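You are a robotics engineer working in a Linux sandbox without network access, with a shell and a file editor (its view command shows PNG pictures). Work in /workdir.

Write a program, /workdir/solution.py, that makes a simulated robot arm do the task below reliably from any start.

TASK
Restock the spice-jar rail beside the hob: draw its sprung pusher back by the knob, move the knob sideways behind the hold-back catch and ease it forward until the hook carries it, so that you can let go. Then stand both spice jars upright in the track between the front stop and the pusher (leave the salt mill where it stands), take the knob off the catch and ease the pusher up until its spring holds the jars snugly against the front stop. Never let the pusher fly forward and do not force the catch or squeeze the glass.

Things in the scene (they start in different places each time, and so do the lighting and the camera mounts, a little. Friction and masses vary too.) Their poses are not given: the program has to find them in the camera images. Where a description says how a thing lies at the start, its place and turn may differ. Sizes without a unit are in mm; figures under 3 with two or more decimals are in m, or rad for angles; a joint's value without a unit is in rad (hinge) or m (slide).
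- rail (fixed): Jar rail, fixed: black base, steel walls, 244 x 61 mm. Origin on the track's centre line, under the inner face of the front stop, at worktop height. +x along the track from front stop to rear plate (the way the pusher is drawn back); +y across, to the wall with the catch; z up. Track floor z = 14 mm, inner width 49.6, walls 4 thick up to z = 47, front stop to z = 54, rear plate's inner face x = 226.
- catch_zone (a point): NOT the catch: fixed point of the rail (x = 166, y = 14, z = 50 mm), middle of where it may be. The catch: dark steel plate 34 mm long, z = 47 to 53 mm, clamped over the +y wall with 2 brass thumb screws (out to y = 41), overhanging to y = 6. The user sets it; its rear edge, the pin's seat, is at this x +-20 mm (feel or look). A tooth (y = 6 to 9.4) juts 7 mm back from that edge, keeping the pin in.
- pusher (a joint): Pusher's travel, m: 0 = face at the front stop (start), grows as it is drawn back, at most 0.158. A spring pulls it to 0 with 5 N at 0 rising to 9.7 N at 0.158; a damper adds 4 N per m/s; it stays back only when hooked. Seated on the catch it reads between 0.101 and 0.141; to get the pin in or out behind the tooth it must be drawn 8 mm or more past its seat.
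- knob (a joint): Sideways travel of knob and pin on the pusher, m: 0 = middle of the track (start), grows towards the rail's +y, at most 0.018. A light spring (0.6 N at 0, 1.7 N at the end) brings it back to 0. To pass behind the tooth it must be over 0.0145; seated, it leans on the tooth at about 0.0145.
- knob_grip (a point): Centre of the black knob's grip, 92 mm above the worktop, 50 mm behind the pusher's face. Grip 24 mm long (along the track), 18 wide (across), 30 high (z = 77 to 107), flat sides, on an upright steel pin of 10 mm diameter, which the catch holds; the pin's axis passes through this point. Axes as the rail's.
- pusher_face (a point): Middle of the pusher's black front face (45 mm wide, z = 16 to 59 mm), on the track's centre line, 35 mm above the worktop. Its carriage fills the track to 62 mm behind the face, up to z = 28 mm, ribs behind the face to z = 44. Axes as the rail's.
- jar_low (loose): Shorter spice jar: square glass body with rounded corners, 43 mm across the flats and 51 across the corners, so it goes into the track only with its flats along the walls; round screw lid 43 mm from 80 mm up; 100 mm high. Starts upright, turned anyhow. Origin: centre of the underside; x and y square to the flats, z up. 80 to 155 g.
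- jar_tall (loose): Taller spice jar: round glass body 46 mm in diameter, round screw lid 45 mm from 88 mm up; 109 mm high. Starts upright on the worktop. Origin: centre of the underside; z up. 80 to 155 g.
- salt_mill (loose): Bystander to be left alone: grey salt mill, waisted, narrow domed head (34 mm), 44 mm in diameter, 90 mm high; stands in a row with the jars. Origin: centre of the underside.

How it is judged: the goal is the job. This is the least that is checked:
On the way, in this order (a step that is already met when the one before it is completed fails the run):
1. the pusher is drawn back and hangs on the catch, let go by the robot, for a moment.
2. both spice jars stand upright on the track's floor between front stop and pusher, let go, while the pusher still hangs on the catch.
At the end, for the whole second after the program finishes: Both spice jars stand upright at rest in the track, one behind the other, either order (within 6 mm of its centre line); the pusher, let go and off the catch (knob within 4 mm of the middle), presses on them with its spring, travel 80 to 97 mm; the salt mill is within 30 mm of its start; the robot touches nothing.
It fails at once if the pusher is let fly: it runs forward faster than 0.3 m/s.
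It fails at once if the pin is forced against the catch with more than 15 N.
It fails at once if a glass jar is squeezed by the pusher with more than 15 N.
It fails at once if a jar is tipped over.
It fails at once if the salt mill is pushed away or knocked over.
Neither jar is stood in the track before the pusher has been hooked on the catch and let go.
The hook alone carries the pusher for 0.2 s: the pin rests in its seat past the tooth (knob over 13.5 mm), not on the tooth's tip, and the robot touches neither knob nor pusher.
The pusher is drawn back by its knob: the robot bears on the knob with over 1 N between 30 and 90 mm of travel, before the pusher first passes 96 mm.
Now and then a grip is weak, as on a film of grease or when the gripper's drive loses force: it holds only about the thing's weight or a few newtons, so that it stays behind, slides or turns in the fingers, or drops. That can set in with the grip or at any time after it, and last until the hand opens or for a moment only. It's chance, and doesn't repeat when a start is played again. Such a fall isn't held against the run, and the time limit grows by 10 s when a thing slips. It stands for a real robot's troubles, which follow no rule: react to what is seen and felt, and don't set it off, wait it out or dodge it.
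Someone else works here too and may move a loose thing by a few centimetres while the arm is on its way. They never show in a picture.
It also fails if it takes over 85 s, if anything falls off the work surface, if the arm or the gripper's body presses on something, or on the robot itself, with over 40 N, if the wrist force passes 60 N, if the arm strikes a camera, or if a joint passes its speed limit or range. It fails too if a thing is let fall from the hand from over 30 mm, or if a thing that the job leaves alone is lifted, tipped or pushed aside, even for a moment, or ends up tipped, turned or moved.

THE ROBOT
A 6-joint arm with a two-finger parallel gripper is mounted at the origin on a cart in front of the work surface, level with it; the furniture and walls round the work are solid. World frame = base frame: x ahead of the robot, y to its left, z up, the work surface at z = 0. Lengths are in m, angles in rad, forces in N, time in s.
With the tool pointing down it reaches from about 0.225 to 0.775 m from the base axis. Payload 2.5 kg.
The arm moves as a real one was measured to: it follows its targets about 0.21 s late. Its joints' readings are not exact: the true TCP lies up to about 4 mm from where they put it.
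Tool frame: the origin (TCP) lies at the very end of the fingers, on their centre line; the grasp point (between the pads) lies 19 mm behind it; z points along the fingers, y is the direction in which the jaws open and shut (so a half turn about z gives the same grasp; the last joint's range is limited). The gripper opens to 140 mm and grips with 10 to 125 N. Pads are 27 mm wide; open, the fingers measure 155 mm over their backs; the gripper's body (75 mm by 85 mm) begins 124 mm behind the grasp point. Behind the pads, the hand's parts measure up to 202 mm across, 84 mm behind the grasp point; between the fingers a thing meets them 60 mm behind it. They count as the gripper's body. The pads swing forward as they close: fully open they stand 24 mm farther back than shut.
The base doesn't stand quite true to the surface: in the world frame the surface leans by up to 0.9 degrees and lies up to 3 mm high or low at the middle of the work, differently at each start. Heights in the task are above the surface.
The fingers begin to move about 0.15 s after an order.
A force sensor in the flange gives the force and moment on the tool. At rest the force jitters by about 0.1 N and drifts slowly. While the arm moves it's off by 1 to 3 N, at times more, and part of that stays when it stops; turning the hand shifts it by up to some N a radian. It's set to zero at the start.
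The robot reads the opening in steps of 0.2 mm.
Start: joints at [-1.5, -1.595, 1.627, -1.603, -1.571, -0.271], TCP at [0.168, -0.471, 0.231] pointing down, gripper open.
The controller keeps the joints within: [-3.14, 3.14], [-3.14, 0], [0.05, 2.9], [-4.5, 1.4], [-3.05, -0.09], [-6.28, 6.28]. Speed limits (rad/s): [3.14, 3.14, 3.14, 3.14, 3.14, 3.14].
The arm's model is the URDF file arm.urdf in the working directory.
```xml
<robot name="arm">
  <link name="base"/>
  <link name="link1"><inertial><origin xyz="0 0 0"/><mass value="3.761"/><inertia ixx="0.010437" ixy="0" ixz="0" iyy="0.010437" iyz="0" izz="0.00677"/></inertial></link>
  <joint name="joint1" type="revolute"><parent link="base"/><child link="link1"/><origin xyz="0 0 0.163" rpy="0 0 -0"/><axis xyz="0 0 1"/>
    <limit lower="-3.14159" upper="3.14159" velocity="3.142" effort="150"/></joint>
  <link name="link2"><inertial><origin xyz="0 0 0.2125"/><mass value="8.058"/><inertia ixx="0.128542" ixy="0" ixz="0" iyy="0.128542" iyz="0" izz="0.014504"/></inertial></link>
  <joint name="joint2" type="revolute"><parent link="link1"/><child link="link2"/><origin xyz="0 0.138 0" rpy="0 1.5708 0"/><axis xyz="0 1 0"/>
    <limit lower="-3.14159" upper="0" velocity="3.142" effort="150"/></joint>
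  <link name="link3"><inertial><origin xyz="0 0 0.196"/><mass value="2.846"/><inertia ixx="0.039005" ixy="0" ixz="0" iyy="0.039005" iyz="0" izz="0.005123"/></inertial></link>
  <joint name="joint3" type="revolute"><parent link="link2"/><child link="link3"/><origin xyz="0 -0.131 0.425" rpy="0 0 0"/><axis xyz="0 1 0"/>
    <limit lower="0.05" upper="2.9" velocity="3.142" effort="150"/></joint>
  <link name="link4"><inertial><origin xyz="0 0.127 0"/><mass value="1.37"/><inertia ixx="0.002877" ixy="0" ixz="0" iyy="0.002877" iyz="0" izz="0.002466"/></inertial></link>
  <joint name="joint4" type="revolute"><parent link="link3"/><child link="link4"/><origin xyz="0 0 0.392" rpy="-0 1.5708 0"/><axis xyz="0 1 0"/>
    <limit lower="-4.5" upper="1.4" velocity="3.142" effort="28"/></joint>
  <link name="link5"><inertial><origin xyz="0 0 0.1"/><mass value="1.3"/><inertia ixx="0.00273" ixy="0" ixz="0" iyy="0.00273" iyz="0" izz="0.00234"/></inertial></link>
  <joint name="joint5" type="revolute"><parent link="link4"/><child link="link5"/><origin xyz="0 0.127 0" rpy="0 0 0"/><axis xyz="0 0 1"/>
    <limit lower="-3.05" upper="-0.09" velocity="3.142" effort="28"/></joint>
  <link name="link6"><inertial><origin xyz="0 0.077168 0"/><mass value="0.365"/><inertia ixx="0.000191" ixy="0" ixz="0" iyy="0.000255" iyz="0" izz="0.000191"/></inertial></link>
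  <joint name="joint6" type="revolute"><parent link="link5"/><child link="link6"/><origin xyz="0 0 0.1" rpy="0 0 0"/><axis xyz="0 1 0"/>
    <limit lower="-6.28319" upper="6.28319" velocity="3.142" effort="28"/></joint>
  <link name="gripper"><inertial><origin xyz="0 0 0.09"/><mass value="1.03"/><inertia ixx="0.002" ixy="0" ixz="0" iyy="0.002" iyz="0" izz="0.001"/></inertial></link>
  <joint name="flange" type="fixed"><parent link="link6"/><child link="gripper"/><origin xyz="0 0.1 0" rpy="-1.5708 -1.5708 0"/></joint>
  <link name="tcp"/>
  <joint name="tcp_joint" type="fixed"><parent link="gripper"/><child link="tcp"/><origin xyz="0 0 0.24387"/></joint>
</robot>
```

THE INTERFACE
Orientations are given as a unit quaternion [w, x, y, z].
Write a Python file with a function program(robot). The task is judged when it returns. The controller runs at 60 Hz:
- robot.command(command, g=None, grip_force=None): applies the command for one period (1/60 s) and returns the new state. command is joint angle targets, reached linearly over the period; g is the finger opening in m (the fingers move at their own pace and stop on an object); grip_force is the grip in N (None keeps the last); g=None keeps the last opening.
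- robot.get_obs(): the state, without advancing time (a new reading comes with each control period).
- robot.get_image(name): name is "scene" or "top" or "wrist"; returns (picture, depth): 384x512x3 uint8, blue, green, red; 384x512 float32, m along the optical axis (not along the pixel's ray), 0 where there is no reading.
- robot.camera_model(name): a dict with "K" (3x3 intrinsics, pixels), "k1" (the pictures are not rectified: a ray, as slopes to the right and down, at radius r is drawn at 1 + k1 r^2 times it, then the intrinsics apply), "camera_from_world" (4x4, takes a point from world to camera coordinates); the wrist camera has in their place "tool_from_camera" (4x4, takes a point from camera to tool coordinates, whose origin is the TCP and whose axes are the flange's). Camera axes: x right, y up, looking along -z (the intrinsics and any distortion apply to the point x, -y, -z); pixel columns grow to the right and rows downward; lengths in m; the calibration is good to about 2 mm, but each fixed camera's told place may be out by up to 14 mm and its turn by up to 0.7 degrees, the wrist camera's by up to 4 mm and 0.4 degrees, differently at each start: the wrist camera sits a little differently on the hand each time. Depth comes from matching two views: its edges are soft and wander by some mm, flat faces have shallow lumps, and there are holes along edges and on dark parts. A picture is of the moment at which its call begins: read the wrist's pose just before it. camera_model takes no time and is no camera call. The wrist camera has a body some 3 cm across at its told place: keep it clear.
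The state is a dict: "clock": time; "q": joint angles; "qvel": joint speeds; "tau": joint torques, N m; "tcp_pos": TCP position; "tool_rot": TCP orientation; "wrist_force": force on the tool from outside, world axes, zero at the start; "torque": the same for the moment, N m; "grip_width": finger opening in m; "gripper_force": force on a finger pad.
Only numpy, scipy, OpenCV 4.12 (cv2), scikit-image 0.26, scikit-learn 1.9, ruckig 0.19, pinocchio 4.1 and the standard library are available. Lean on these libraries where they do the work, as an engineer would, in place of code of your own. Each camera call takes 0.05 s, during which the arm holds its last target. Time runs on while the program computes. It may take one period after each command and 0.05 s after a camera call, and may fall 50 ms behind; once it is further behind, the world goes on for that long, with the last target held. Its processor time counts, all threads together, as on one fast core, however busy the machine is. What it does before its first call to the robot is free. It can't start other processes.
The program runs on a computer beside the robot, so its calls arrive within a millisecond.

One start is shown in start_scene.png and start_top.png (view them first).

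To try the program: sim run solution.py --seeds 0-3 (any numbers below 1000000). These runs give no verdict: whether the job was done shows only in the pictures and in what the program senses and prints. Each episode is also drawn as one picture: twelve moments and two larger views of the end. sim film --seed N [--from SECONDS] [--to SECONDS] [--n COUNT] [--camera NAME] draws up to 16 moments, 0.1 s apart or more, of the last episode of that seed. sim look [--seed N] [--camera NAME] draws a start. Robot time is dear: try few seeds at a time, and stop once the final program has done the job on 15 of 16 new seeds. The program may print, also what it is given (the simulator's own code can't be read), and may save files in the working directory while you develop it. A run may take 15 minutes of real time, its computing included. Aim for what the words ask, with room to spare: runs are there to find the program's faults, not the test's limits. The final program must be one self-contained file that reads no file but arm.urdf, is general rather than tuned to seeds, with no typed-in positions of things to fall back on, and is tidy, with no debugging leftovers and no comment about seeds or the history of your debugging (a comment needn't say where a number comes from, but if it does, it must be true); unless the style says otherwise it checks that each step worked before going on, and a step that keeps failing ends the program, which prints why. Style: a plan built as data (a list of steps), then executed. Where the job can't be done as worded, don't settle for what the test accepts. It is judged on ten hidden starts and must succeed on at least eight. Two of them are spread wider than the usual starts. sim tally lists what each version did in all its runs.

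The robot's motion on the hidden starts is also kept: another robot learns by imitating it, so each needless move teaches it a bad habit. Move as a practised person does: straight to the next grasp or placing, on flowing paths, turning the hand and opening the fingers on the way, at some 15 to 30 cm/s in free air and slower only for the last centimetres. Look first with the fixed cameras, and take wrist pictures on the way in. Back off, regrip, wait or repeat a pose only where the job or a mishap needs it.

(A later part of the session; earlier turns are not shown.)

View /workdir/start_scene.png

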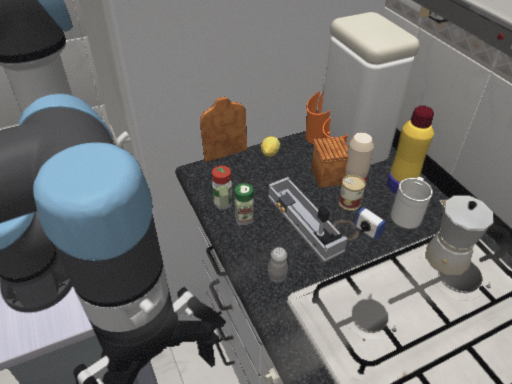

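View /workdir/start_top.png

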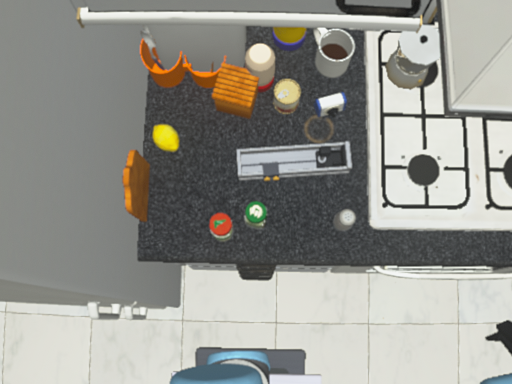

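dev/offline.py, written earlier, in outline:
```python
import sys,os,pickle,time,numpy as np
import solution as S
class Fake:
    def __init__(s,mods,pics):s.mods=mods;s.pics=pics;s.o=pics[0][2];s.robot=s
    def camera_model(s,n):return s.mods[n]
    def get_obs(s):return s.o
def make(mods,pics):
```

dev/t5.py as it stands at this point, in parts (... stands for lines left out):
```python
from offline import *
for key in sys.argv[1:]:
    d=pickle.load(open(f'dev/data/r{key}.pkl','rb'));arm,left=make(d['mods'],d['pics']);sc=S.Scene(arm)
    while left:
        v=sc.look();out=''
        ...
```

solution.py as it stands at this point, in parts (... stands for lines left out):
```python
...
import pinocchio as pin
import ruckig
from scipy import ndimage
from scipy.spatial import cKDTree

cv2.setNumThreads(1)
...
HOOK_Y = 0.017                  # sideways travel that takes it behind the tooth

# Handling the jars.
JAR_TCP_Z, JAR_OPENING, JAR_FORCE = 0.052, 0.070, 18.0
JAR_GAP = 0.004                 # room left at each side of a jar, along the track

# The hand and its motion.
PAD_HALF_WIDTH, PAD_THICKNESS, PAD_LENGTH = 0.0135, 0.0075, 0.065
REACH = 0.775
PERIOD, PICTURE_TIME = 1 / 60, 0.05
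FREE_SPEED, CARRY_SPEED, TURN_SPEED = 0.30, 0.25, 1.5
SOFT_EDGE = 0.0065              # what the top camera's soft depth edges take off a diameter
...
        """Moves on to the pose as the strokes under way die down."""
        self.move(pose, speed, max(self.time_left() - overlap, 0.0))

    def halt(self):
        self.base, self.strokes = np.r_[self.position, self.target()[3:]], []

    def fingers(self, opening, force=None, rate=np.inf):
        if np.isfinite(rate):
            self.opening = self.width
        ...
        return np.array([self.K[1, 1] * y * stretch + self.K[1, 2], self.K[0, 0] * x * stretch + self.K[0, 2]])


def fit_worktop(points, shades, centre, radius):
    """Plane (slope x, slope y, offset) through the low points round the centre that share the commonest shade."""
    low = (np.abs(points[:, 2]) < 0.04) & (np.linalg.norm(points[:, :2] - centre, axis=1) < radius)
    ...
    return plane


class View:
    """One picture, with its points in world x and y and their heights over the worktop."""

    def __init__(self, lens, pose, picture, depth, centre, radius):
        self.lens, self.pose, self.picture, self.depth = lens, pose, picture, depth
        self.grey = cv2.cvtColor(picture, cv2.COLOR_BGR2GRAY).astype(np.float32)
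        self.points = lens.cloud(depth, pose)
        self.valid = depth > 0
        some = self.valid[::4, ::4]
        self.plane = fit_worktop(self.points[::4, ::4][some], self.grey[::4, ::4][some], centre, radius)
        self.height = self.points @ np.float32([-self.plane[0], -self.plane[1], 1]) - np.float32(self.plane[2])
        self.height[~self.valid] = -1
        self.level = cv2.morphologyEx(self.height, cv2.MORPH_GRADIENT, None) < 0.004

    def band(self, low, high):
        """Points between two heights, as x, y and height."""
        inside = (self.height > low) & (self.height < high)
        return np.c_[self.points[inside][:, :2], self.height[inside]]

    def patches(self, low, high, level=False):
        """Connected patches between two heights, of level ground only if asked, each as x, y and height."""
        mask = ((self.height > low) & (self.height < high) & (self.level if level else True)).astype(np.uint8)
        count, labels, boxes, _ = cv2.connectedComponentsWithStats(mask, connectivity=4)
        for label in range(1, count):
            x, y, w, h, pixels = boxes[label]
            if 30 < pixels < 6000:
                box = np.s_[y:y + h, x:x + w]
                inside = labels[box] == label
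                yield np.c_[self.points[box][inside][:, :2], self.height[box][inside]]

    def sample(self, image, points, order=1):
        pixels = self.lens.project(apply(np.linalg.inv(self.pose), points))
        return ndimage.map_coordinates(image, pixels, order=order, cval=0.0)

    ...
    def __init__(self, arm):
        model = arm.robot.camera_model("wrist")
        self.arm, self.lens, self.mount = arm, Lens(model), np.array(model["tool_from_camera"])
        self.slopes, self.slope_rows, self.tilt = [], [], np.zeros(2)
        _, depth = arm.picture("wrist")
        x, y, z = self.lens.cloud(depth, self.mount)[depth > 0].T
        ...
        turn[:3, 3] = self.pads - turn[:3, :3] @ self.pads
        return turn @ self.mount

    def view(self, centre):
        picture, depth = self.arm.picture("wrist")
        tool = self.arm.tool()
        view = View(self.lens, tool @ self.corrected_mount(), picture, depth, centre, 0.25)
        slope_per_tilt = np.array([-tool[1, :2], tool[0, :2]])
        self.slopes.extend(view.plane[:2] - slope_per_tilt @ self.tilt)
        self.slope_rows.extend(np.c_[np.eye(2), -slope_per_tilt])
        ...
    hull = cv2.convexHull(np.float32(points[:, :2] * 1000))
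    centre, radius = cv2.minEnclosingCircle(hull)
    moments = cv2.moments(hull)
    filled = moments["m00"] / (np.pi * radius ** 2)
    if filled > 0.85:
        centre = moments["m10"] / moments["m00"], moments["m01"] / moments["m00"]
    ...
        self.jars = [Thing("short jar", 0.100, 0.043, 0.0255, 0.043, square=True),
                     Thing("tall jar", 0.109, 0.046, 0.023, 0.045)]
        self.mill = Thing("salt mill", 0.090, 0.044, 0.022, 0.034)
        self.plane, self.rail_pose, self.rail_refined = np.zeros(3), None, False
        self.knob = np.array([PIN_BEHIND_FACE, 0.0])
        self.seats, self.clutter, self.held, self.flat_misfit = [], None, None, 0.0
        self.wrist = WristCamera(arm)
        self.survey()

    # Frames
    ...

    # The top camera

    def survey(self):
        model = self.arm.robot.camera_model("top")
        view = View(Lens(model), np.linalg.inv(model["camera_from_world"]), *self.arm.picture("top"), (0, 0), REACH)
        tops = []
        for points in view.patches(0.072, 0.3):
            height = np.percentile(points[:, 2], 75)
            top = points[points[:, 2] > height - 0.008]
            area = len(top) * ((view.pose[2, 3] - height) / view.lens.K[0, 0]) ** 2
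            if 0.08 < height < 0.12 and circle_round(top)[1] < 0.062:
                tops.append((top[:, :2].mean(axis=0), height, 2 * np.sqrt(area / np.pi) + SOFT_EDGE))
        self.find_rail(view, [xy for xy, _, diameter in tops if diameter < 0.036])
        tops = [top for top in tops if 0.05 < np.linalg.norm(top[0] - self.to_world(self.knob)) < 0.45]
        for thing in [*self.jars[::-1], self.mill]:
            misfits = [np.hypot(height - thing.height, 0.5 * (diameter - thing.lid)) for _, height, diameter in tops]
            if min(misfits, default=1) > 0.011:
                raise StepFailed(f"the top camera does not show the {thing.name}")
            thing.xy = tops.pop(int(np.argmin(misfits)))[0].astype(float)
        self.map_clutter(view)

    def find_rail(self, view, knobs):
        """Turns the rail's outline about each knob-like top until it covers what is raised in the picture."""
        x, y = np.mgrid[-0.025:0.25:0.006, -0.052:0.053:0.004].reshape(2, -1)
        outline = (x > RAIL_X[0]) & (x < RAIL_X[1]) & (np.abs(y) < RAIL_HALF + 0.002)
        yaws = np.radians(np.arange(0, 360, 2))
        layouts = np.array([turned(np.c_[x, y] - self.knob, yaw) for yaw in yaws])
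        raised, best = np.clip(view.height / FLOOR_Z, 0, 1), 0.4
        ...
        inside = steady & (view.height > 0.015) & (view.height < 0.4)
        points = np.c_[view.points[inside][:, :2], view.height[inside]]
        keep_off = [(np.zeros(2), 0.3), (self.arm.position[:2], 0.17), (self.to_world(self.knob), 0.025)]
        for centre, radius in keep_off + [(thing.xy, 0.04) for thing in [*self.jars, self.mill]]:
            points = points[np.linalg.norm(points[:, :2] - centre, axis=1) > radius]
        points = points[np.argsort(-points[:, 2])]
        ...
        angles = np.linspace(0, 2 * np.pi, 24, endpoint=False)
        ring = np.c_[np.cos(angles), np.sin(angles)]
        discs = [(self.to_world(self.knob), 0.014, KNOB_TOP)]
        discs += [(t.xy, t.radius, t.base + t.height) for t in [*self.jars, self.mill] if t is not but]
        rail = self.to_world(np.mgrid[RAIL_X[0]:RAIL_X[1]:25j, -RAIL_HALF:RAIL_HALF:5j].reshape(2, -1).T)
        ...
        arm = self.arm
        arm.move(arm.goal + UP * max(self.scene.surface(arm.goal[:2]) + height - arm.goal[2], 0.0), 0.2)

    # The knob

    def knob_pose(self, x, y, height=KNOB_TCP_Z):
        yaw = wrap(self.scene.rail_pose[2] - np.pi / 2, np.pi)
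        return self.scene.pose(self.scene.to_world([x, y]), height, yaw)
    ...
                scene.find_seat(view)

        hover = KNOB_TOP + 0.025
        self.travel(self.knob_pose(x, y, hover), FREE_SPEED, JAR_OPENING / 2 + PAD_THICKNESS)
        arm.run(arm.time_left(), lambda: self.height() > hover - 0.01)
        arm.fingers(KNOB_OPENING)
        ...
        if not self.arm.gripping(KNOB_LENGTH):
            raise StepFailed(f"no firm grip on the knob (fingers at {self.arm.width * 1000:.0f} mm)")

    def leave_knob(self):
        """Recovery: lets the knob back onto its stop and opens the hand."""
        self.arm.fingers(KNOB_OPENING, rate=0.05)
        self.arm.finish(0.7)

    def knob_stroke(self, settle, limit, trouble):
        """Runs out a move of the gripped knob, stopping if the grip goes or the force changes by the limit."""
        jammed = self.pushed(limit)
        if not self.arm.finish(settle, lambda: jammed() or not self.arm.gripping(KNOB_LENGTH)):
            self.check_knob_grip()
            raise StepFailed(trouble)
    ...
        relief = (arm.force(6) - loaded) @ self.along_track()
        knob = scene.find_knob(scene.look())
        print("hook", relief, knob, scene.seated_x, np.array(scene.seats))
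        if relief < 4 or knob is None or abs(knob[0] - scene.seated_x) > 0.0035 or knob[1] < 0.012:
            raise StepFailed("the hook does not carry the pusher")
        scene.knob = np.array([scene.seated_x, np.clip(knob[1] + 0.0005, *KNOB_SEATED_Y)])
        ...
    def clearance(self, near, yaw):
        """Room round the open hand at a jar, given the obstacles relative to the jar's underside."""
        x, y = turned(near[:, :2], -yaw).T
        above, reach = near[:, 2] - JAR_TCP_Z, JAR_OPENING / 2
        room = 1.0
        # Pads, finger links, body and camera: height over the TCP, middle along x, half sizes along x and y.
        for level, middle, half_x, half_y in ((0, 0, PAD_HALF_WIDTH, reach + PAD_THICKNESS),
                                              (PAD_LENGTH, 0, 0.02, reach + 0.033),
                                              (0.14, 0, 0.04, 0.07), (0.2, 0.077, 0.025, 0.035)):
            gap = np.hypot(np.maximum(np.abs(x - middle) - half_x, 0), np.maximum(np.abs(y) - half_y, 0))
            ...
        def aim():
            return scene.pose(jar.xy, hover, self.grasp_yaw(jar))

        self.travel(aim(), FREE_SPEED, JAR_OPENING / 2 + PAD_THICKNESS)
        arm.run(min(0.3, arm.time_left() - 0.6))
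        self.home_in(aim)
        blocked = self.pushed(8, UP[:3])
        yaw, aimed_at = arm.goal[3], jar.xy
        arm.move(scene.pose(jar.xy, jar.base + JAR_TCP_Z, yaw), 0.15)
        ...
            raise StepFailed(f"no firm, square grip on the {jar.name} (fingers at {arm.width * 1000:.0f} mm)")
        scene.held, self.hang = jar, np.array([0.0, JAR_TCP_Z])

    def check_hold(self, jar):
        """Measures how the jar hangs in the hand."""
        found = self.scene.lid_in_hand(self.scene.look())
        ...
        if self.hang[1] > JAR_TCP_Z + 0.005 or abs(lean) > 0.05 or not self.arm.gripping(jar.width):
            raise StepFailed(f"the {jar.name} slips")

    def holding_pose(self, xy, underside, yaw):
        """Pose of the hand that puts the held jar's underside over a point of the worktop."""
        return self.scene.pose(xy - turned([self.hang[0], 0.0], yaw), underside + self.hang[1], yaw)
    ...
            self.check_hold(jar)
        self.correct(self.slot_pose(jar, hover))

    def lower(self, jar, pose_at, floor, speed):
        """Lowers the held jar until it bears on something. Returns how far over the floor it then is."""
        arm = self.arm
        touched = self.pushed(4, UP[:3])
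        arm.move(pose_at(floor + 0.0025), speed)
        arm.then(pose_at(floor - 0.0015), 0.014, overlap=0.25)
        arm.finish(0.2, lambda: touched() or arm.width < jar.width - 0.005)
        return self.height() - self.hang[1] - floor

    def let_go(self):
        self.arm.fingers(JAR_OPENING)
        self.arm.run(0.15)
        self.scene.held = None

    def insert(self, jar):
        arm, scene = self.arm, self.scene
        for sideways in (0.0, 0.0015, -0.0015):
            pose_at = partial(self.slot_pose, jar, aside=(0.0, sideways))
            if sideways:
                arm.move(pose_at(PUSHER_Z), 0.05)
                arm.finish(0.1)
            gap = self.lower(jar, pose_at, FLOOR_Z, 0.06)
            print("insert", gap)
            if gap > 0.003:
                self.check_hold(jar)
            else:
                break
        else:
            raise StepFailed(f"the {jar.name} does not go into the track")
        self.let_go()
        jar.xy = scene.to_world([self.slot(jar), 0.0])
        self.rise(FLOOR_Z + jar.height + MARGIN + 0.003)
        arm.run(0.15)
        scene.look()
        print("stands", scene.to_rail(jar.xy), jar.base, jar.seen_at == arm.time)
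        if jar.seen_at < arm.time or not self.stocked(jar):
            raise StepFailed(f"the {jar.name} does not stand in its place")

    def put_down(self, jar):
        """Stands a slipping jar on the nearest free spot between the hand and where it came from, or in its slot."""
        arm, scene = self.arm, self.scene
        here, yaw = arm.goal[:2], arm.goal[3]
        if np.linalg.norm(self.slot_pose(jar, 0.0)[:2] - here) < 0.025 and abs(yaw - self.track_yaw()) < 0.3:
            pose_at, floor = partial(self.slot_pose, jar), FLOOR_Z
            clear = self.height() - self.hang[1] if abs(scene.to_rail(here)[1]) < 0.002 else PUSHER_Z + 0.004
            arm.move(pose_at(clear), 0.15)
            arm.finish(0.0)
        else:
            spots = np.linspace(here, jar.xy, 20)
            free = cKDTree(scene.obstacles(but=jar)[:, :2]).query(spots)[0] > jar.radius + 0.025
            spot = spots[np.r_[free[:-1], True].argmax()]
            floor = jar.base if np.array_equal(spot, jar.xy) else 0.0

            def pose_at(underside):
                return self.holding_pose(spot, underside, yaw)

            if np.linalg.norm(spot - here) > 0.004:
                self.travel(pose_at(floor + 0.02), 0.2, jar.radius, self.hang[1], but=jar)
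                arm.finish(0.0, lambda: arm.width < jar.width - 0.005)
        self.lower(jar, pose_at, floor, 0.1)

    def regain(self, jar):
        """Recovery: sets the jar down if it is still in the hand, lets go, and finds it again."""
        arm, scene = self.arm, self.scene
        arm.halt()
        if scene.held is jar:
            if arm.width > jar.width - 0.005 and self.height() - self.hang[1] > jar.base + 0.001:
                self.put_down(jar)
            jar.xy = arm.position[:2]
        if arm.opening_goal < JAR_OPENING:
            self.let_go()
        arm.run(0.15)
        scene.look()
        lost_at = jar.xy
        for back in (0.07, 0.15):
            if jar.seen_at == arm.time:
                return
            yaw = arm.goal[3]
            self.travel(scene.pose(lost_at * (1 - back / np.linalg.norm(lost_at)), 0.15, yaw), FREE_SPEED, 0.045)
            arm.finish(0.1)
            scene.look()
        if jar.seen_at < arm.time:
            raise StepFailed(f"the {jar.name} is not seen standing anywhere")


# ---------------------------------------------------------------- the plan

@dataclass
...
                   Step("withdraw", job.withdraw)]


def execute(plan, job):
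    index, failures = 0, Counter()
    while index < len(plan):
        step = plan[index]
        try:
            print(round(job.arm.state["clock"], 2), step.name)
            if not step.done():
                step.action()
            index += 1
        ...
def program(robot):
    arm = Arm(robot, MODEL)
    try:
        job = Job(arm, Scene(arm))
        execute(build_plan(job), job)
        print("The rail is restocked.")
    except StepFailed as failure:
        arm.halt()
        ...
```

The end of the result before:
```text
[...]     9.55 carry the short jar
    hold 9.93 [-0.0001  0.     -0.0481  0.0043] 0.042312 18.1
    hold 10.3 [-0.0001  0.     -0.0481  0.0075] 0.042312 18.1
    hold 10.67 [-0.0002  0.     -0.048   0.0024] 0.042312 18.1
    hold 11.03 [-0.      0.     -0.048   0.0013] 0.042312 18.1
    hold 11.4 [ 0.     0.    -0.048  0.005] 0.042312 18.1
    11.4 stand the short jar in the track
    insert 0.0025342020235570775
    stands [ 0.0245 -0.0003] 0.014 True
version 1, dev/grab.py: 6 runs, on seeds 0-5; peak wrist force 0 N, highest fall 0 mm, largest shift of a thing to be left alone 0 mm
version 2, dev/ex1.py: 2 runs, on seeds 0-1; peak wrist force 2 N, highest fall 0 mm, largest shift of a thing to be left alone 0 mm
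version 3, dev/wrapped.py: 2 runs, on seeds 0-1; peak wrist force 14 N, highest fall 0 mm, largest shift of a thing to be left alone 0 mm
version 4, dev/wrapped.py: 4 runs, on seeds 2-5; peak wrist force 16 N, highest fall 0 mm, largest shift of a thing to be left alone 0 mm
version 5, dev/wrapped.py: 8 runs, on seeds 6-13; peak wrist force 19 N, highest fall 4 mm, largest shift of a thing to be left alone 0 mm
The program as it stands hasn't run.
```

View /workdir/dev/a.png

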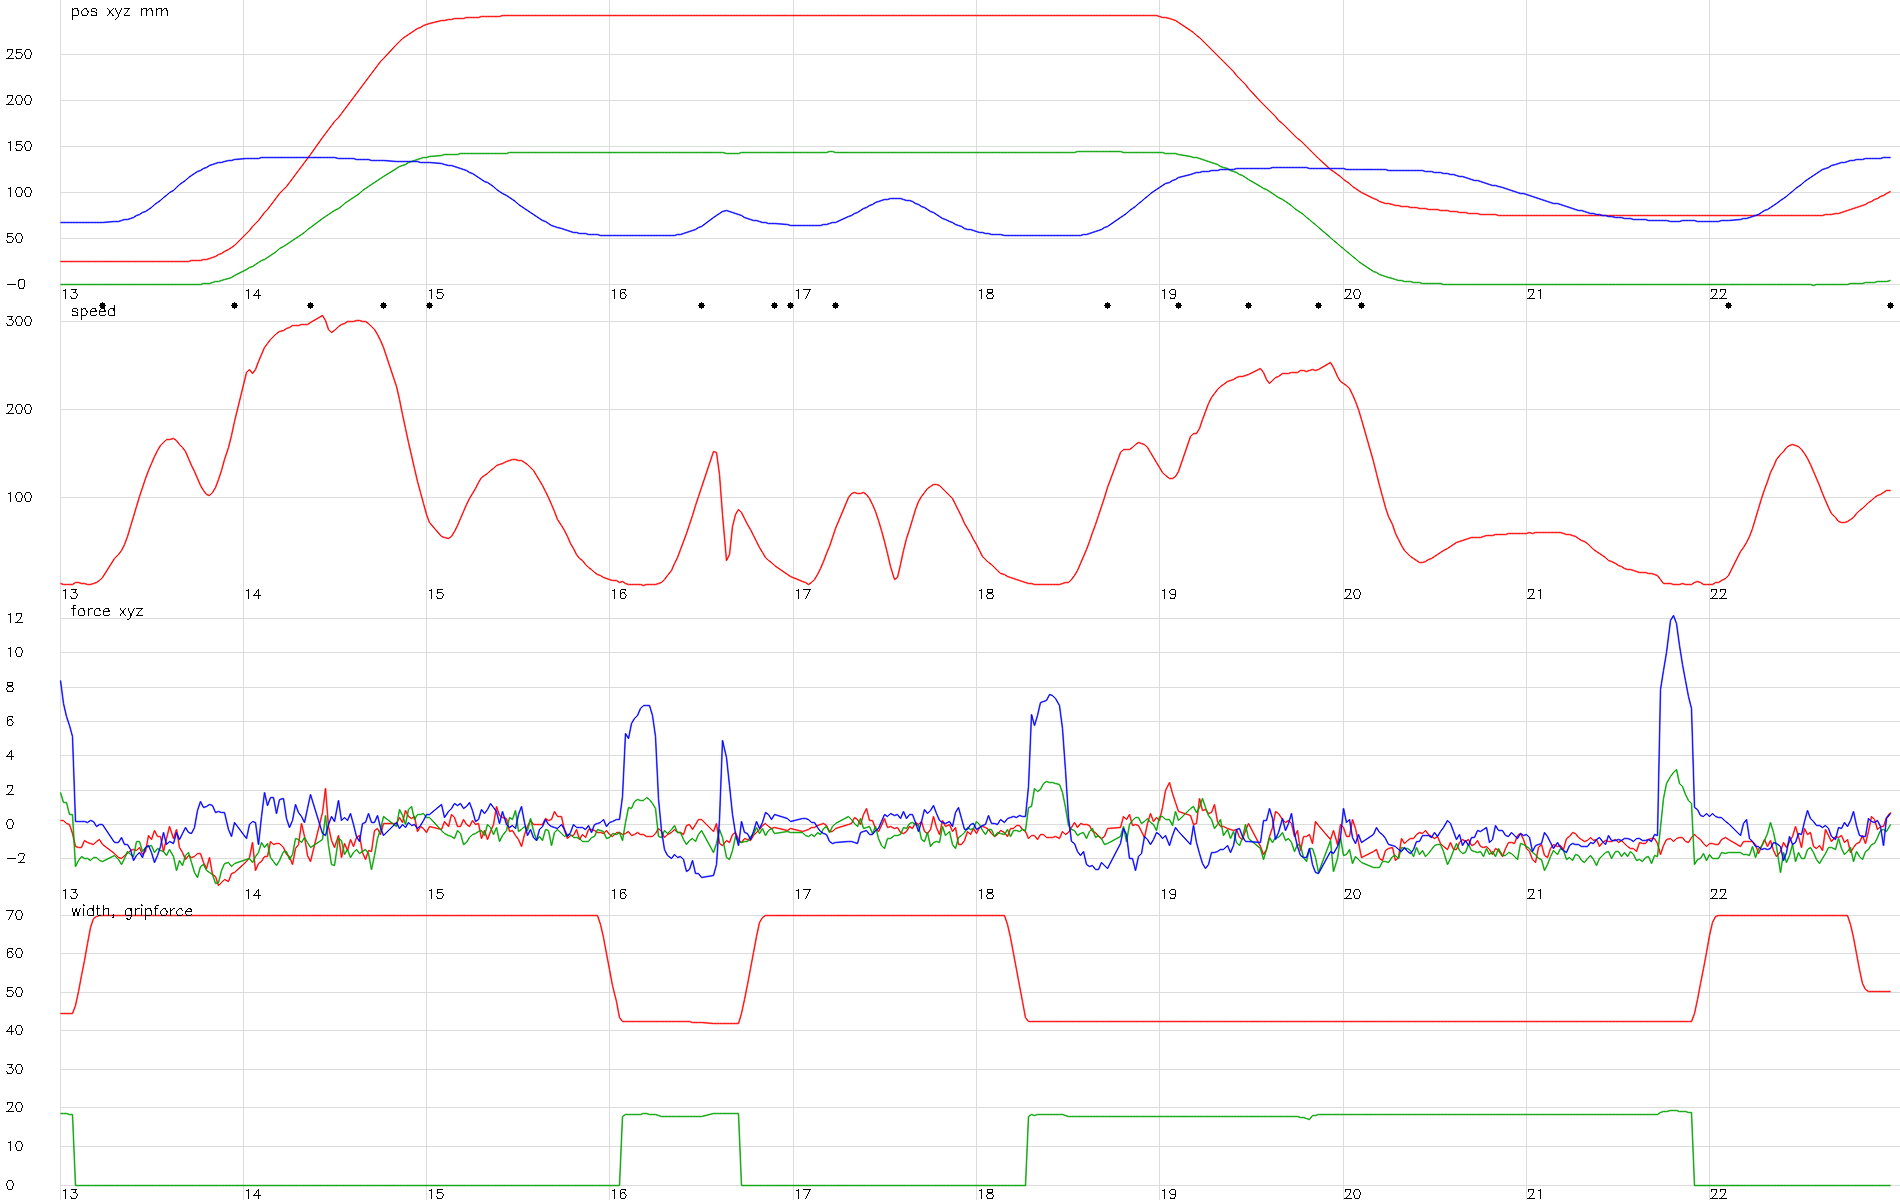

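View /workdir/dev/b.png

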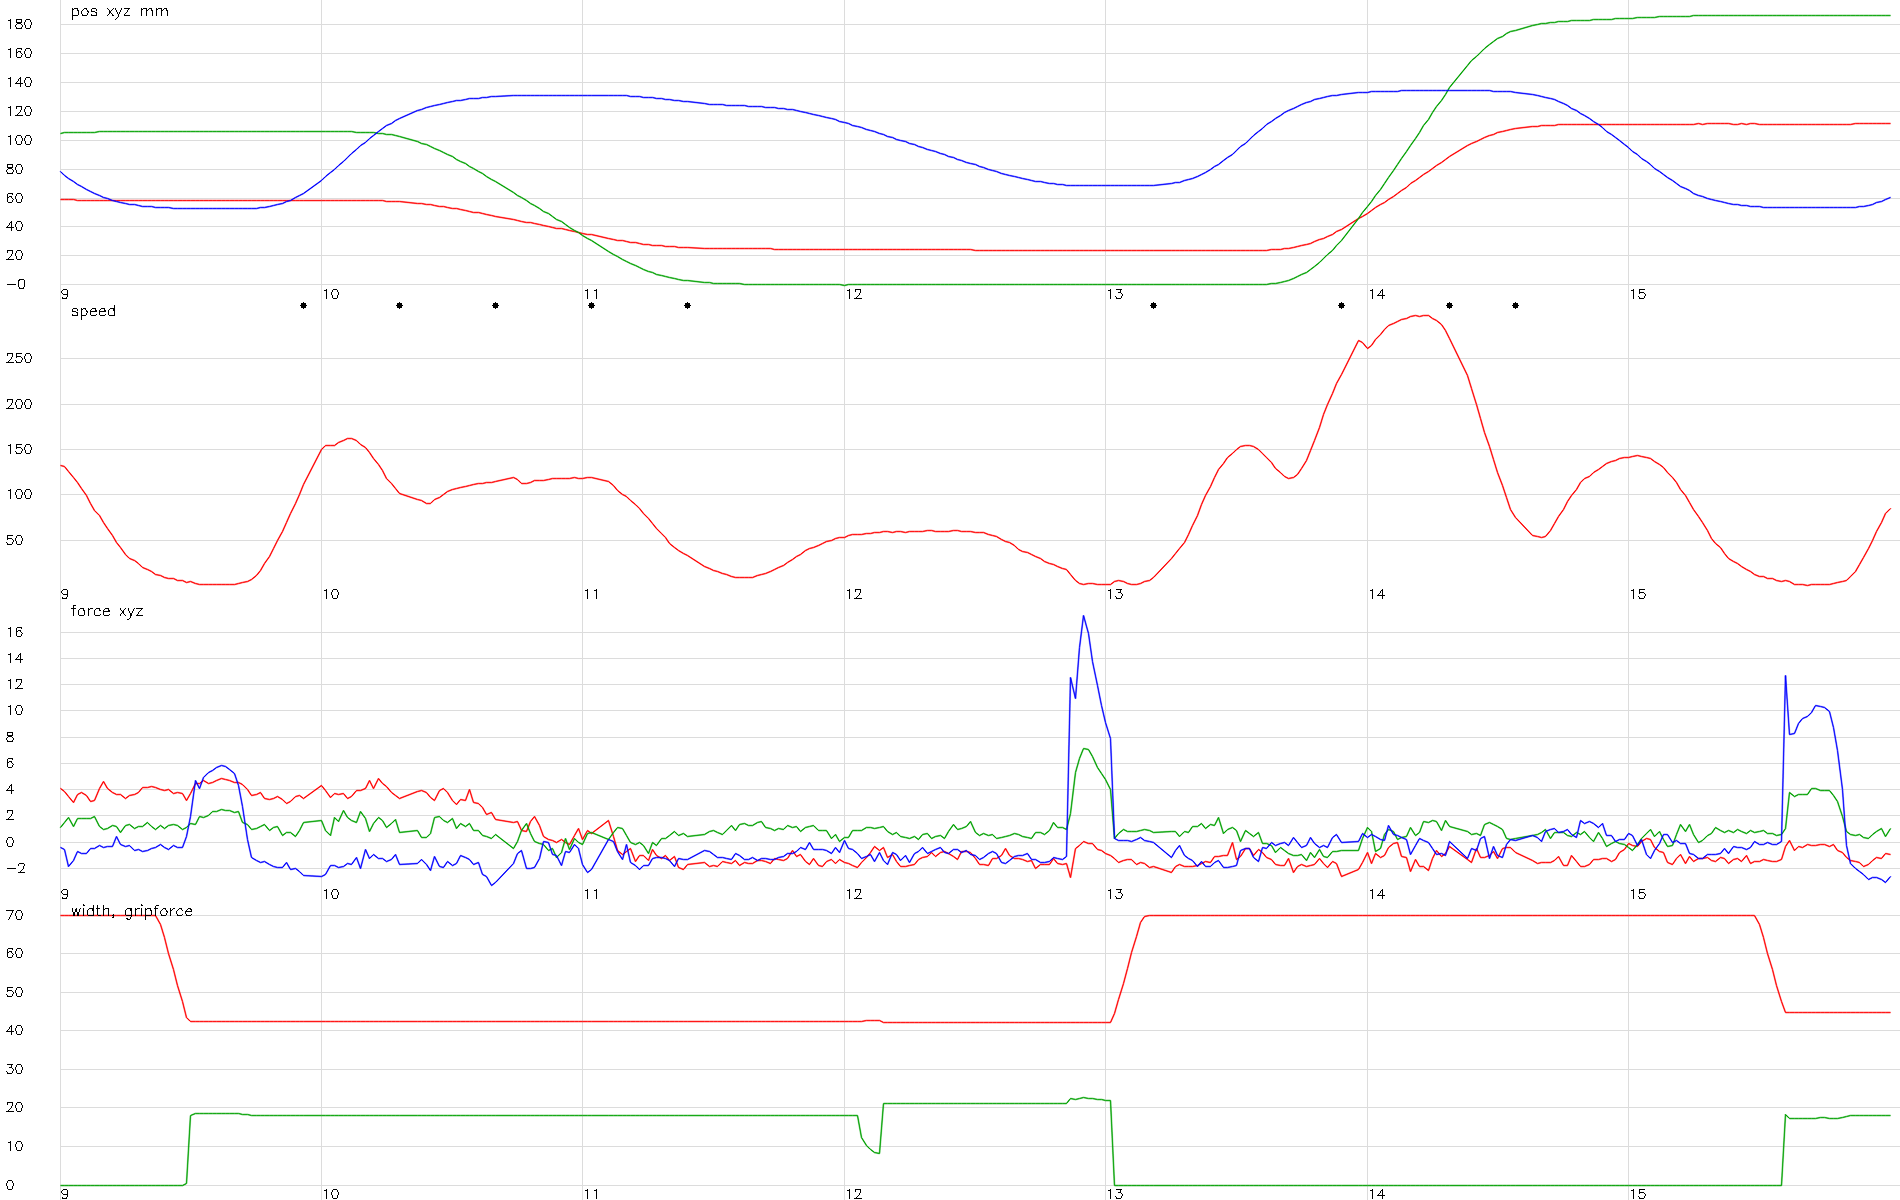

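```bash
cd /workdir; python3 - <<'E'
s=open('solution.py').read()
def rep(a,b):
    global s
    assert s.count(a)==1,(s.count(a),a)
    s=s.replace(a,b)
def cut(a,b,new):
    global s
    assert s.count(a)==1,a
    i=s.index(a);j=s.index(b,i) if b else len(s);s=s[:i]+new+s[j:]
rep("from scipy.spatial import","from scipy.optimize import linear_sum_assignment\nfrom scipy.spatial import")
rep("0.052, 0.070, 18.0","0.055, 0.070, 18.0")
cut("    def halt(self):","    def fingers",'''    def halt(self, coast=0.0):
        """Drops the strokes and holds the hand where it is, or where its speed takes it in the given time."""
        here = self.tool(np.array(self.state["q"]) + coast * np.array(self.state["qvel"]))
        pose = self.target()
        pose[:3], pose[3] = here[:3, 3], pose[3] + wrap(np.arctan2(here[1, 0], here[0, 0]) - pose[3])
        self.base, self.strokes = pose, []

''')
cut("def fit_worktop","    def band(",'''class View:
    """One picture, with its points in world x and y and, once the worktop is fitted, their heights over it."""

    def __init__(self, lens, pose, picture, depth):
        self.lens, self.pose, self.depth, self.valid = lens, pose, depth, depth > 0
        self.grey = cv2.cvtColor(picture, cv2.COLOR_BGR2GRAY).astype(np.float32)
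        self.points = lens.cloud(depth, pose)
        some = self.points[::4, ::4]
        low = self.valid[::4, ::4] & (np.abs(some[..., 2]) < 0.04) & (np.hypot(some[..., 0], some[..., 1]) < REACH)
        self.low_points, self.low_shades = some[low].astype(float), self.grey[::4, ::4][low]
        self.plane = self.height = self.level = None

    def shade_round(self, centre, radius):
        """The commonest shade of the low points round the centre, or None if too few are in view."""
        near = np.linalg.norm(self.low_points[:, :2] - centre, axis=1) < radius
        return np.median(self.low_shades[near]) if near.sum() > 300 else None

    def fit_worktop(self, shade):
        """Fits a plane (slope x, slope y, offset) to the low points of that shade, which leaves out the hob."""
        points = self.low_points[np.abs(np.log((self.low_shades + 1) / (shade + 1))) < 0.6] if shade else []
        if len(points) < 300:
            raise StepFailed("the worktop is not in view")
        plane, A = np.array([0, 0, np.median(points[:, 2])]), np.c_[points[:, :2], np.ones(len(points))]
        for tolerance in (0.010, 0.006, 0.004, 0.003, 0.003):
            inside = np.abs(points[:, 2] - A @ plane) < tolerance
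            plane = np.linalg.lstsq(A[inside], points[inside, 2], rcond=None)[0]
        self.plane = plane
        self.height = self.points @ np.float32([-plane[0], -plane[1], 1]) - np.float32(plane[2])
        self.height[~self.valid] = -1
        self.level = cv2.morphologyEx(self.height, cv2.MORPH_GRADIENT, None) < 0.004

''')
rep("if 30 < pixels < 6000","if 15 < pixels < 6000")
rep("self.slopes, self.slope_rows, self.tilt = [], [], np.zeros(2)","self.slopes, self.slope_rows, self.tilt, self.shade = [], [], np.zeros(2), None")
rep('''    def view(self, centre):
''','''    def view(self, centre):
        """Takes a picture. The worktop is known by its shade round the given centre."""
''')
rep("picture, depth, centre, 0.25)\n","picture, depth)\n        self.shade = view.shade_round(centre, 0.2) or self.shade\n        view.fit_worktop(self.shade)\n")
rep('''        self.wrist = WristCamera(arm)
        self.survey()
''','''        self.wrist = WristCamera(arm)
''')
cut("    def survey(self):","    def find_rail",'''    def survey(self):
        """Finds the rail, and tells the jars and the mill apart by the height and size of their tops."""
        model = self.arm.robot.camera_model("top")
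        view = View(Lens(model), np.linalg.inv(model["camera_from_world"]), *self.arm.picture("top"))
        view.fit_worktop(view.shade_round((0, 0), REACH))
        tops = []
        for points in view.patches(0.072, 0.3):
            height = np.percentile(points[:, 2], 75)
            top = points[points[:, 2] > height - 0.008]
            xy, area = top[:, :2].mean(axis=0), len(top) * ((view.pose[2, 3] - height) / view.lens.K[0, 0]) ** 2
            if 0.08 < height < 0.12 and circle_round(top)[1] < 0.062 and np.linalg.norm(xy) < REACH:
                tops.append((*xy, height, 2 * np.sqrt(area / np.pi) + SOFT_EDGE))
        tops = np.reshape(tops, (-1, 4))
        self.find_rail(view, tops[tops[:, 3] < 0.036, :2])
        tops = tops[np.linalg.norm(tops[:, :2] - self.to_world(self.knob), axis=1) > 0.03]
        misfits = np.array([np.hypot(tops[:, 2] - t.height, 0.5 * (tops[:, 3] - t.lid)) for t in self.things])
        which, where = linear_sum_assignment(misfits ** 2)
        if len(which) < len(self.things) or misfits[which, where].max() > 0.012:
            raise StepFailed("the top camera does not show both jars and the mill")
        for thing, top in zip(self.things, tops[where]):
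            thing.xy = top[:2]
        self.map_clutter(view)

''')
s=s.replace("[*self.jars, self.mill]","self.things")
rep("        self.plane, self.rail_pose, self.rail_refined","        self.things = [*self.jars, self.mill]\n        self.plane, self.rail_pose, self.rail_refined")
rep('''    filled = moments["m00"] / (np.pi * radius ** 2)''','''    filled = moments["m00"] / (np.pi * radius ** 2 + 1e-9)''')
cut("    def leave_knob","    def knob_stroke",'''    def leave_knob(self):
        """Recovery: lets the knob back onto its stop and opens the hand; stands back if the catch is not yet found."""
        arm, scene = self.arm, self.scene
        arm.fingers(KNOB_OPENING, rate=0.05)
        arm.finish(0.7)
        if not scene.seats:
            self.stand_back(scene.to_world([np.mean(RAIL_X), 0.0]), 0.07)

''')
rep('''    # The knob

''','''    def stand_back(self, xy, distance):
        """Looks at a point from a distance behind it, if there is room: the fingers hide nothing ahead of them."""
        arm, scene = self.arm, self.scene
        spot = xy - turned([distance, 0.0], arm.goal[3])
        if self.clearance(scene.obstacles() - np.r_[spot, LOOKOUT_Z - JAR_TCP_Z], arm.goal[3]) > MARGIN:
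            self.travel(scene.pose(spot, LOOKOUT_Z, arm.goal[3]), FREE_SPEED, HAND_RADIUS)
            arm.finish(0.1)
            scene.look()

    # The knob

''')
s=s.replace("FREE_SPEED, JAR_OPENING / 2 + PAD_THICKNESS)","FREE_SPEED, HAND_RADIUS)")
rep("REACH = 0.775\n","HAND_RADIUS = JAR_OPENING / 2 + PAD_THICKNESS\nREACH, LOOKOUT_Z = 0.775, 0.145\n")
rep("above, reach = near[:, 2] - JAR_TCP_Z, JAR_OPENING / 2\n        room = 1.0","above, room = near[:, 2] - JAR_TCP_Z, 1.0")
rep('''((0, 0, PAD_HALF_WIDTH, reach + PAD_THICKNESS),
                                              (PAD_LENGTH, 0, 0.02, reach + 0.033),''','''((0, 0, PAD_HALF_WIDTH, HAND_RADIUS),
                                              (PAD_LENGTH, 0, 0.02, HAND_RADIUS + 0.025),''')
rep("abs(knob[0] - scene.seated_x) > 0.0035 or knob[1] < 0.012:","not -0.004 < knob[0] - scene.seated_x < 0.002 or knob[1] < 0.0135:")
cut("        self.travel(aim(), FREE_SPEED","        blocked = self.pushed(8",'''        away = aim() - arm.goal
        if np.linalg.norm(away[:2]) > 0.006 or abs(away[3]) > 0.15:
            self.travel(aim(), FREE_SPEED, HAND_RADIUS)
            arm.run(1.0, lambda: self.height() > hover - 0.02)
            arm.fingers(JAR_OPENING)
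            self.home_in(aim)
        arm.fingers(JAR_OPENING)
''')
cut("    def check_hold","    def holding_pose",'''    def measure_hang(self, jar):
        """Measures how the jar hangs in the hand. Returns its lean, or None if it is no longer there."""
        found = self.scene.lid_in_hand(self.scene.look())
        print("hold", round(self.arm.state["clock"], 2), found and np.r_[found], self.arm.width, round(self.arm.state["gripper_force"],1))
        if found is None or self.dropped(jar):
            return None
        lid, lean = found
        self.hang = np.array([lid[0] - jar.height * np.sin(lean), lid[2] + jar.height])
        return lean

    def dropped(self, jar):
        return self.arm.width < jar.width - 0.006

    def check_hold(self, jar):
        lean = self.measure_hang(jar)
        if lean is None:
            raise StepFailed(f"the {jar.name} has left the fingers")
        if self.hang[1] > JAR_TCP_Z + 0.006 or abs(lean) > 0.05 or not self.arm.gripping(jar.width):
            raise StepFailed(f"the {jar.name} slips")

''')
cut("    def lower(self","# ---------------------------------------------------------------- the plan",'''    def lower(self, jar, pose_at, floor, speed):
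        """Lowers the held jar until it bears on something. True if that is the floor."""
        arm = self.arm
        touched = self.pushed(4, UP[:3])
        if arm.goal[2] > pose_at(floor + 0.0025)[2]:
            arm.move(pose_at(floor + 0.0025), speed)
        arm.then(pose_at(floor - 0.0015), 0.014, overlap=0.25)
        arm.finish(0.2, lambda: touched() or self.dropped(jar))
        print("lower", self.height() - self.hang[1] - floor)
        # A jar that stops early may only have slid down the pads.
        if self.dropped(jar) or (self.height() - self.hang[1] > floor + 0.003 and self.measure_hang(jar) is None):
            return False
        return self.height() - self.hang[1] < floor + 0.003

    def let_go(self, opening):
        self.arm.fingers(opening)
        self.arm.run(0.15)
        self.scene.held = None

    def insert(self, jar):
        arm, scene = self.arm, self.scene
        for sideways in (0.0, 0.002, -0.002):
            pose_at = partial(self.slot_pose, jar, aside=(0.0, sideways))
            if sideways:
                self.check_hold(jar)
                arm.move(arm.goal + UP * 0.004, 0.03)
                arm.then(pose_at(self.height() - self.hang[1] + 0.004), 0.02)
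                arm.finish(0.1)
            if self.lower(jar, pose_at, FLOOR_Z, 0.06):
                break
        else:
            raise StepFailed(f"the {jar.name} does not go into the track")
        self.let_go(jar.width + 0.013)
        jar.xy = scene.to_world([self.slot(jar), 0.0])
        self.rise(FLOOR_Z + jar.height + MARGIN + 0.003)
        arm.run(0.15)
        scene.look()
        print("stands", scene.to_rail(jar.xy), jar.base, jar.seen_at == arm.time)
        if jar.seen_at < arm.time or not self.stocked(jar):
            raise StepFailed(f"the {jar.name} does not stand in its place")

    def put_down(self, jar):
        """Stands a badly held jar in its slot if it is just over it, or else on the nearest free spot on the way back."""
        arm, scene = self.arm, self.scene
        here, yaw = arm.goal[:2], arm.goal[3]
        if np.linalg.norm(self.slot_pose(jar, 0.0)[:2] - here) < 0.02 and abs(yaw - self.track_yaw()) < 0.3:
            self.rise(STOP_Z + self.hang[1] if abs(scene.to_rail(here)[1]) > 0.002 else 0.0)
            arm.then(np.r_[self.slot_pose(jar, STOP_Z)[:2], arm.goal[2], self.track_yaw(), arm.goal[4:]], 0.08)
            arm.finish(0.1, lambda: self.dropped(jar))
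            if self.dropped(jar) or self.lower(jar, partial(self.slot_pose, jar), FLOOR_Z, 0.06):
                return
            here = arm.goal[:2]
        spots = np.linspace(here, jar.xy, 20)
        free = cKDTree(scene.obstacles(but=jar)[:, :2]).query(spots)[0] > jar.radius + 0.025
        spot, floor = (spots[free.argmax()], 0.0) if free.any() else (jar.xy, jar.base)
        pose_at = partial(self.holding_pose, spot, yaw=yaw)
        if np.linalg.norm(spot - here) > 0.004 and not self.dropped(jar):
            self.travel(pose_at(floor + 0.015), 0.2, jar.radius, self.hang[1], but=jar)
            arm.finish(0.0, lambda: self.dropped(jar))
        self.lower(jar, pose_at, floor, 0.08)

    def regain(self, jar):
        """Recovery: sets the jar down if it is still in the hand, lets go, and finds it again."""
        arm, scene = self.arm, self.scene
        if scene.held is jar:
            arm.halt(coast=0.15)
            arm.run(0.15)
            if self.measure_hang(jar) is not None and self.height() - self.hang[1] > jar.base + 0.002:
                self.put_down(jar)
            jar.xy = arm.position[:2]
        self.let_go(JAR_OPENING)
        arm.finish(0.15)
        scene.look()
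        lost_at = jar.xy
        for distance in (0.05, 0.11, -0.05):
            if jar.seen_at < arm.time:
                self.stand_back(lost_at, distance)
        if jar.seen_at < arm.time:
            raise StepFailed(f"the {jar.name} is not seen standing anywhere")


''')
rep("def execute(plan, job):\n","def execute(plan):\n")
rep('            print(round(job.arm.state["clock"], 2), step.name)\n','')
rep('''        job = Job(arm, Scene(arm))
        execute(build_plan(job), job)
''','''        scene = Scene(arm)
        execute([Step("look over the worktop", scene.survey, recovery=arm.tick)])
        execute(build_plan(Job(arm, scene)))
''')
open('solution.py','w').write(s)
E
sed -i 's/sc=S.Scene(arm)/sc=S.Scene(arm);sc.survey()/' dev/offline.py dev/t5.py
python3 dev/offline.py
cat > dev/t6.py <<'E'
from offline import *
import glob
for f in sorted(glob.glob('dev/data/r*.pkl')):
    d=pickle.load(open(f,'rb'));arm,left=make(d['mods'],d['pics']);sc=S.Scene(arm);sc.survey();R=[];P=[];n=[];th=[t.xy.round(3) for t in sc.things]
    while left:
        v=sc.look();n.append(len(v.low_points))
        if sc.rail_refined:R.append(np.r_[sc.to_world([.05,0]),sc.rail_pose[2]]);P.append(sc.plane[:2])
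    old=np.array([s['rail'] for s in d['states'][2:]])
    print(f[-9:-4],np.mean(R,0).round(3),'sd',(np.std(R,0)*[1e3,1e3,57.3]).round(2),'old',(old.std(0)*[1e3,1e3,57.3]).round(2),np.std(P[8:],0),sc.wrist.tilt,*th)
E
python3 dev/t6.py
```

```text
0 0.289 [ 0.5944 -0.1194  1.3265] [array([ 0.5171, -0.0811]), array([ 0.4807, -0.1767]), array([0.476 , 0.0499])] 4544 [ 0.0023 -0.001 ]
1 0.25 [ 0.6062 -0.1079  1.6057] [array([ 0.5096, -0.1138]), array([0.4652, 0.0661]), array([ 0.4303, -0.0271])] 4450 [0.0006 0.0024]
2 0.246 [ 0.6138 -0.175   1.3614] [array([ 0.4886, -0.1384]), array([0.5718, 0.0871]), array([0.4788, 0.1325])] 4494 [ 0.0015 -0.0015]
3 0.241 [ 0.6111 -0.2157  1.5359] [array([0.4224, 0.0106]), array([0.4882, 0.0566]), array([ 0.4533, -0.1992])] 4473 [-0.001  -0.0004]
4 0.254 [ 0.6115 -0.1261  1.3614] [array([0.5439, 0.1363]), array([ 0.5296, -0.1529]), array([ 0.4684, -0.0107])] 4499 [-0.0016 -0.0004]
5 0.253 [ 0.6011 -0.1883  1.4312] [array([ 0.498 , -0.0152]), array([ 0.4839, -0.1883]), array([ 0.4231, -0.0479])] 4697 [-0.0037 -0.0013]
0.046 [ 0.4177 -0.288   0.1932] [ 0.6147 -0.1744  1.3614] [-0.0006  0.0002] [0.0036 0.0101] [] [array([ 0.4833, -0.142 ]), None, array([0.4708, 0.1301])] 68
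0.048 [ 0.5035 -0.2231  0.1801] [ 0.6133 -0.1749  1.3743] [-0.001  -0.0002] [0.0033 0.0101] [0.1793] [None, array([0.5664, 0.0807]), None] 68
0.055 [ 0.5672 -0.1749  0.1701] [ 0.6135 -0.1746  1.3764] [-0.0013 -0.0007] [0.0028 0.0102] [0.1793] [array([ 0.4855, -0.141 ]), array([0.5689, 0.0832]), None] 68
0.043 [ 0.61   -0.1422  0.1633] [ 0.6135 -0.1748  1.375 ] [-0.0018 -0.001 ] [0.0018 0.0103] [0.1795] [None, array([0.5693, 0.0832]), None] 68
0.049 [ 0.6305 -0.1266  0.16  ] [ 0.6137 -0.1746  1.3755] [-0.0018 -0.001 ] [0.0017 0.0096] [0.1795] [None, array([0.5691, 0.0839]), None] 68
0.046 [ 0.6444 -0.048   0.1351] [ 0.6142 -0.1739  1.376 ] [-0.0016 -0.0014] [0.0022 0.0102] [] [None, None, None] 68
0.059 [ 0.6271 -0.1461  0.15  ] [ 0.6147 -0.1755  1.3734] [-0.0063  0.0018] [0.0098 0.0065] [0.1758] [array([ 0.4866, -0.1419]), None, None] 68
0.051 [ 0.6066 -0.0536  0.158 ] [ 0.6142 -0.1754  1.3754] [-0.0066  0.0024] [0.0049 0.0049] [0.1788] [array([ 0.4854, -0.1407]), None, None] 66
0.062 [0.5871 0.0301 0.1652] [ 0.6142 -0.1748  1.3751] [-0.0065  0.0027] [0.0045 0.005 ] [0.1789] [array([ 0.4858, -0.1396]), array([0.5688, 0.0839]), None] 66
0.055 [0.5732 0.0865 0.17  ] [ 0.6146 -0.1742  1.3758] [-0.0064  0.003 ] [0.0051 0.0052] [0.1792] [None, array([0.5693, 0.0846]), array([0.4757, 0.1297])] 66
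0.057 [ 0.5403 -0.0029  0.1702] [ 0.6138 -0.1754  1.3742] [-0.0065  0.003 ] [0.0048 0.0043] [0.179] [array([ 0.485 , -0.1404]), array([0.5684, 0.0827]), None] 68
0.053 [ 0.5095 -0.0834  0.1701] [ 0.6134 -0.1761  1.3746] [-0.0065  0.0029] [0.004  0.0038] [] [array([ 0.484 , -0.1416]), None, None] 68
0.053 [ 0.4879 -0.1375  0.17  ] [ 0.6129 -0.1763  1.3735] [-0.0065  0.0028] [0.0034 0.0033] [] [array([ 0.4836, -0.1424]), None, None] 68
0.048 [ 0.4061 -0.2513  0.1931] [ 0.608  -0.1081  1.6406] [0.0004 0.0005] [-0.0115 -0.002 ] [] [array([ 0.5206, -0.1361]), array([0.4759, 0.0431]), array([ 0.441, -0.049])] 42
0.071 [ 0.4875 -0.1738  0.1801] [ 0.6216 -0.1303  1.6457] [0.0005 0.0002] [-0.0106 -0.0016] [0.1593] [array([ 0.5231, -0.1351]), array([0.4776, 0.0438]), None] 44
0.059 [ 0.5478 -0.1161  0.1702] [ 0.6223 -0.1299  1.6467] [0.0005 0.0001] [-0.0109 -0.0015] [0.1593] [array([ 0.5236, -0.1331]), None, array([ 0.4432, -0.0481])] 44
0.043 [ 0.5885 -0.077   0.1633] [ 0.6224 -0.1297  1.6454] [ 0.0005 -0.    ] [-0.011  -0.0013] [0.1591] [None, None, array([ 0.4438, -0.0474])] 44
0.047 [ 0.6079 -0.0583  0.16  ] [ 0.6227 -0.1296  1.6461] [ 0.0005 -0.0001] [-0.0112 -0.0013] [0.1597] [None, None, array([ 0.443 , -0.0486])] 44
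0.065 [0.601  0.0212 0.1351] [ 0.623  -0.1286  1.6469] [ 0.0007 -0.0005] [-0.0107 -0.0007] [0.1591] [array([ 0.5255, -0.1316]), None, None] 44
0.052 [ 0.6097 -0.0781  0.15  ] [ 0.6235 -0.1293  1.6456] [-0.0022  0.0021] [-0.0049 -0.0012] [0.1591] [array([ 0.5253, -0.1339]), None, array([ 0.4446, -0.0485])] 44
0.056 [ 0.5705 -0.0925  0.1581] [ 0.6225 -0.1302  1.6452] [-0.0026  0.0026] [-0.0076 -0.004 ] [0.1593] [array([ 0.5238, -0.1343]), array([0.4774, 0.0444]), array([ 0.4445, -0.0482])] 44
0.052 [ 0.5349 -0.1053  0.1653] [ 0.622  -0.1306  1.6449] [-0.0028  0.0025] [-0.0083 -0.0051] [0.1593] [array([ 0.5233, -0.135 ]), None, None] 44
0.049 [ 0.5108 -0.1138  0.17  ] [ 0.6219 -0.1305  1.6465] [-0.0028  0.0025] [-0.0084 -0.005 ] [0.159] [array([ 0.5229, -0.1352]), None, None] 44
0.055 [ 0.4927 -0.0424  0.1701] [ 0.6221 -0.1298  1.6447] [-0.0028  0.0026] [-0.0084 -0.0044] [] [array([ 0.523 , -0.1341]), array([0.4776, 0.0442]), array([ 0.443 , -0.0485])] 44
0.056 [0.4758 0.0222 0.1701] [ 0.6222 -0.1293  1.6452] [-0.0028  0.0027] [-0.0079 -0.0039] [0.1594] [array([ 0.523 , -0.1328]), array([0.4776, 0.046 ]), array([ 0.4427, -0.0474])] 46
0.055 [0.4638 0.0657 0.17  ] [ 0.6225 -0.1289  1.6456] [-0.0028  0.0028] [-0.0077 -0.0038] [0.1596] [array([ 0.5232, -0.1316]), array([0.4776, 0.0464]), array([ 0.4431, -0.0466])] 44
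02718 [ 0.619 -0.08   1.646] sd [0.59 0.54 0.06] old [0.57 1.2  0.06] [0.0006 0.0006] [-0.0028  0.0026] [ 0.51  -0.113] [0.465 0.065] [ 0.431 -0.029]
05686 [ 0.623 -0.058  1.436] sd [0.76 0.71 0.15] old [0.82 0.7  0.16] [0.0006 0.0004] [0.     0.0045] [0.426 0.049] [ 0.536 -0.189] [ 0.514 -0.055]
10351 [ 0.624 -0.126  1.375] sd [0.6  0.61 0.07] old [0.71 0.94 0.07] [0.0019 0.0025] [-0.0066  0.0028] [ 0.488 -0.138] [0.572 0.086] [0.479 0.133]
11733 [ 0.556 -0.147  1.594] sd [0.63 1.01 0.16] old [0.74 1.03 0.16] [0.0005 0.0004] [0.0021 0.0019] [0.459 0.027] [ 0.424 -0.111] [ 0.447 -0.178]
26476 [ 0.635 -0.056  1.375] sd [1.19 0.71 0.44] old [1.39 0.64 0.44] [0.0006 0.0003] [0.0042 0.0016] [ 0.528 -0.14 ] [ 0.413 -0.   ] [0.448 0.094]
29974 [ 0.625 -0.168  1.414] sd [0.64 0.69 0.05] old [0.64 0.71 0.05] [0.0008 0.0014] [-0.0047  0.0009] [ 0.557 -0.019] [0.486 0.022] [ 0.428 -0.128]
30348 [ 0.601 -0.077  1.392] sd [0.74 0.9  0.17] old [0.8  0.91 0.17] [0.0012 0.0011] [0.0014 0.0002] [ 0.517 -0.082] [ 0.481 -0.177] [0.476 0.048]
31300 [ 0.524 -0.004  1.443] sd [0.68 0.92 0.11] old [0.75 0.89 0.11] [0.0005 0.0005] [ 0.0016 -0.0035] [ 0.474 -0.1  ] [0.455 0.015] [0.454 0.111]
56114 [ 0.613 -0.136  1.448] sd [0.57 0.78 0.09] old [0.62 0.76 0.1 ] [0.0003 0.0003] [-0.0011  0.0004] [ 0.497 -0.015] [ 0.484 -0.187] [ 0.423 -0.048]
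57332 [ 0.653 -0.084  1.593] sd [0.82 0.61 0.23] old [0.88 0.62 0.23] [0.0008 0.001 ] [-0.0002 -0.0035] [ 0.577 -0.058] [ 0.475 -0.017] [0.466 0.117]
61013 [ 0.635 -0.088  1.395] sd [0.63 0.66 0.11] old [0.68 0.67 0.11] [0.0006 0.0006] [-0.0024  0.0029] [0.544 0.134] [ 0.529 -0.152] [ 0.468 -0.011]
64640 [ 0.634 -0.145  1.479] sd [0.54 0.93 0.08] old [0.56 0.94 0.08] [0.0005 0.0007] [-0.0036  0.0031] [0.506 0.108] [ 0.533 -0.174] [ 0.471 -0.077]
82726 [ 0.619 -0.158  1.538] sd [0.49 0.64 0.07] old [0.48 0.65 0.07] [0.0005 0.0006] [-0.0043  0.0029] [0.423 0.009] [0.487 0.057] [ 0.453 -0.197]
83886 [ 0.625 -0.088  1.418] sd [0.61 0.96 0.1 ] old [0.67 0.96 0.1 ] [0.0005 0.0006] [-0.0046  0.0011] [ 0.532 -0.153] [ 0.429 -0.132] [0.423 0.063]
```

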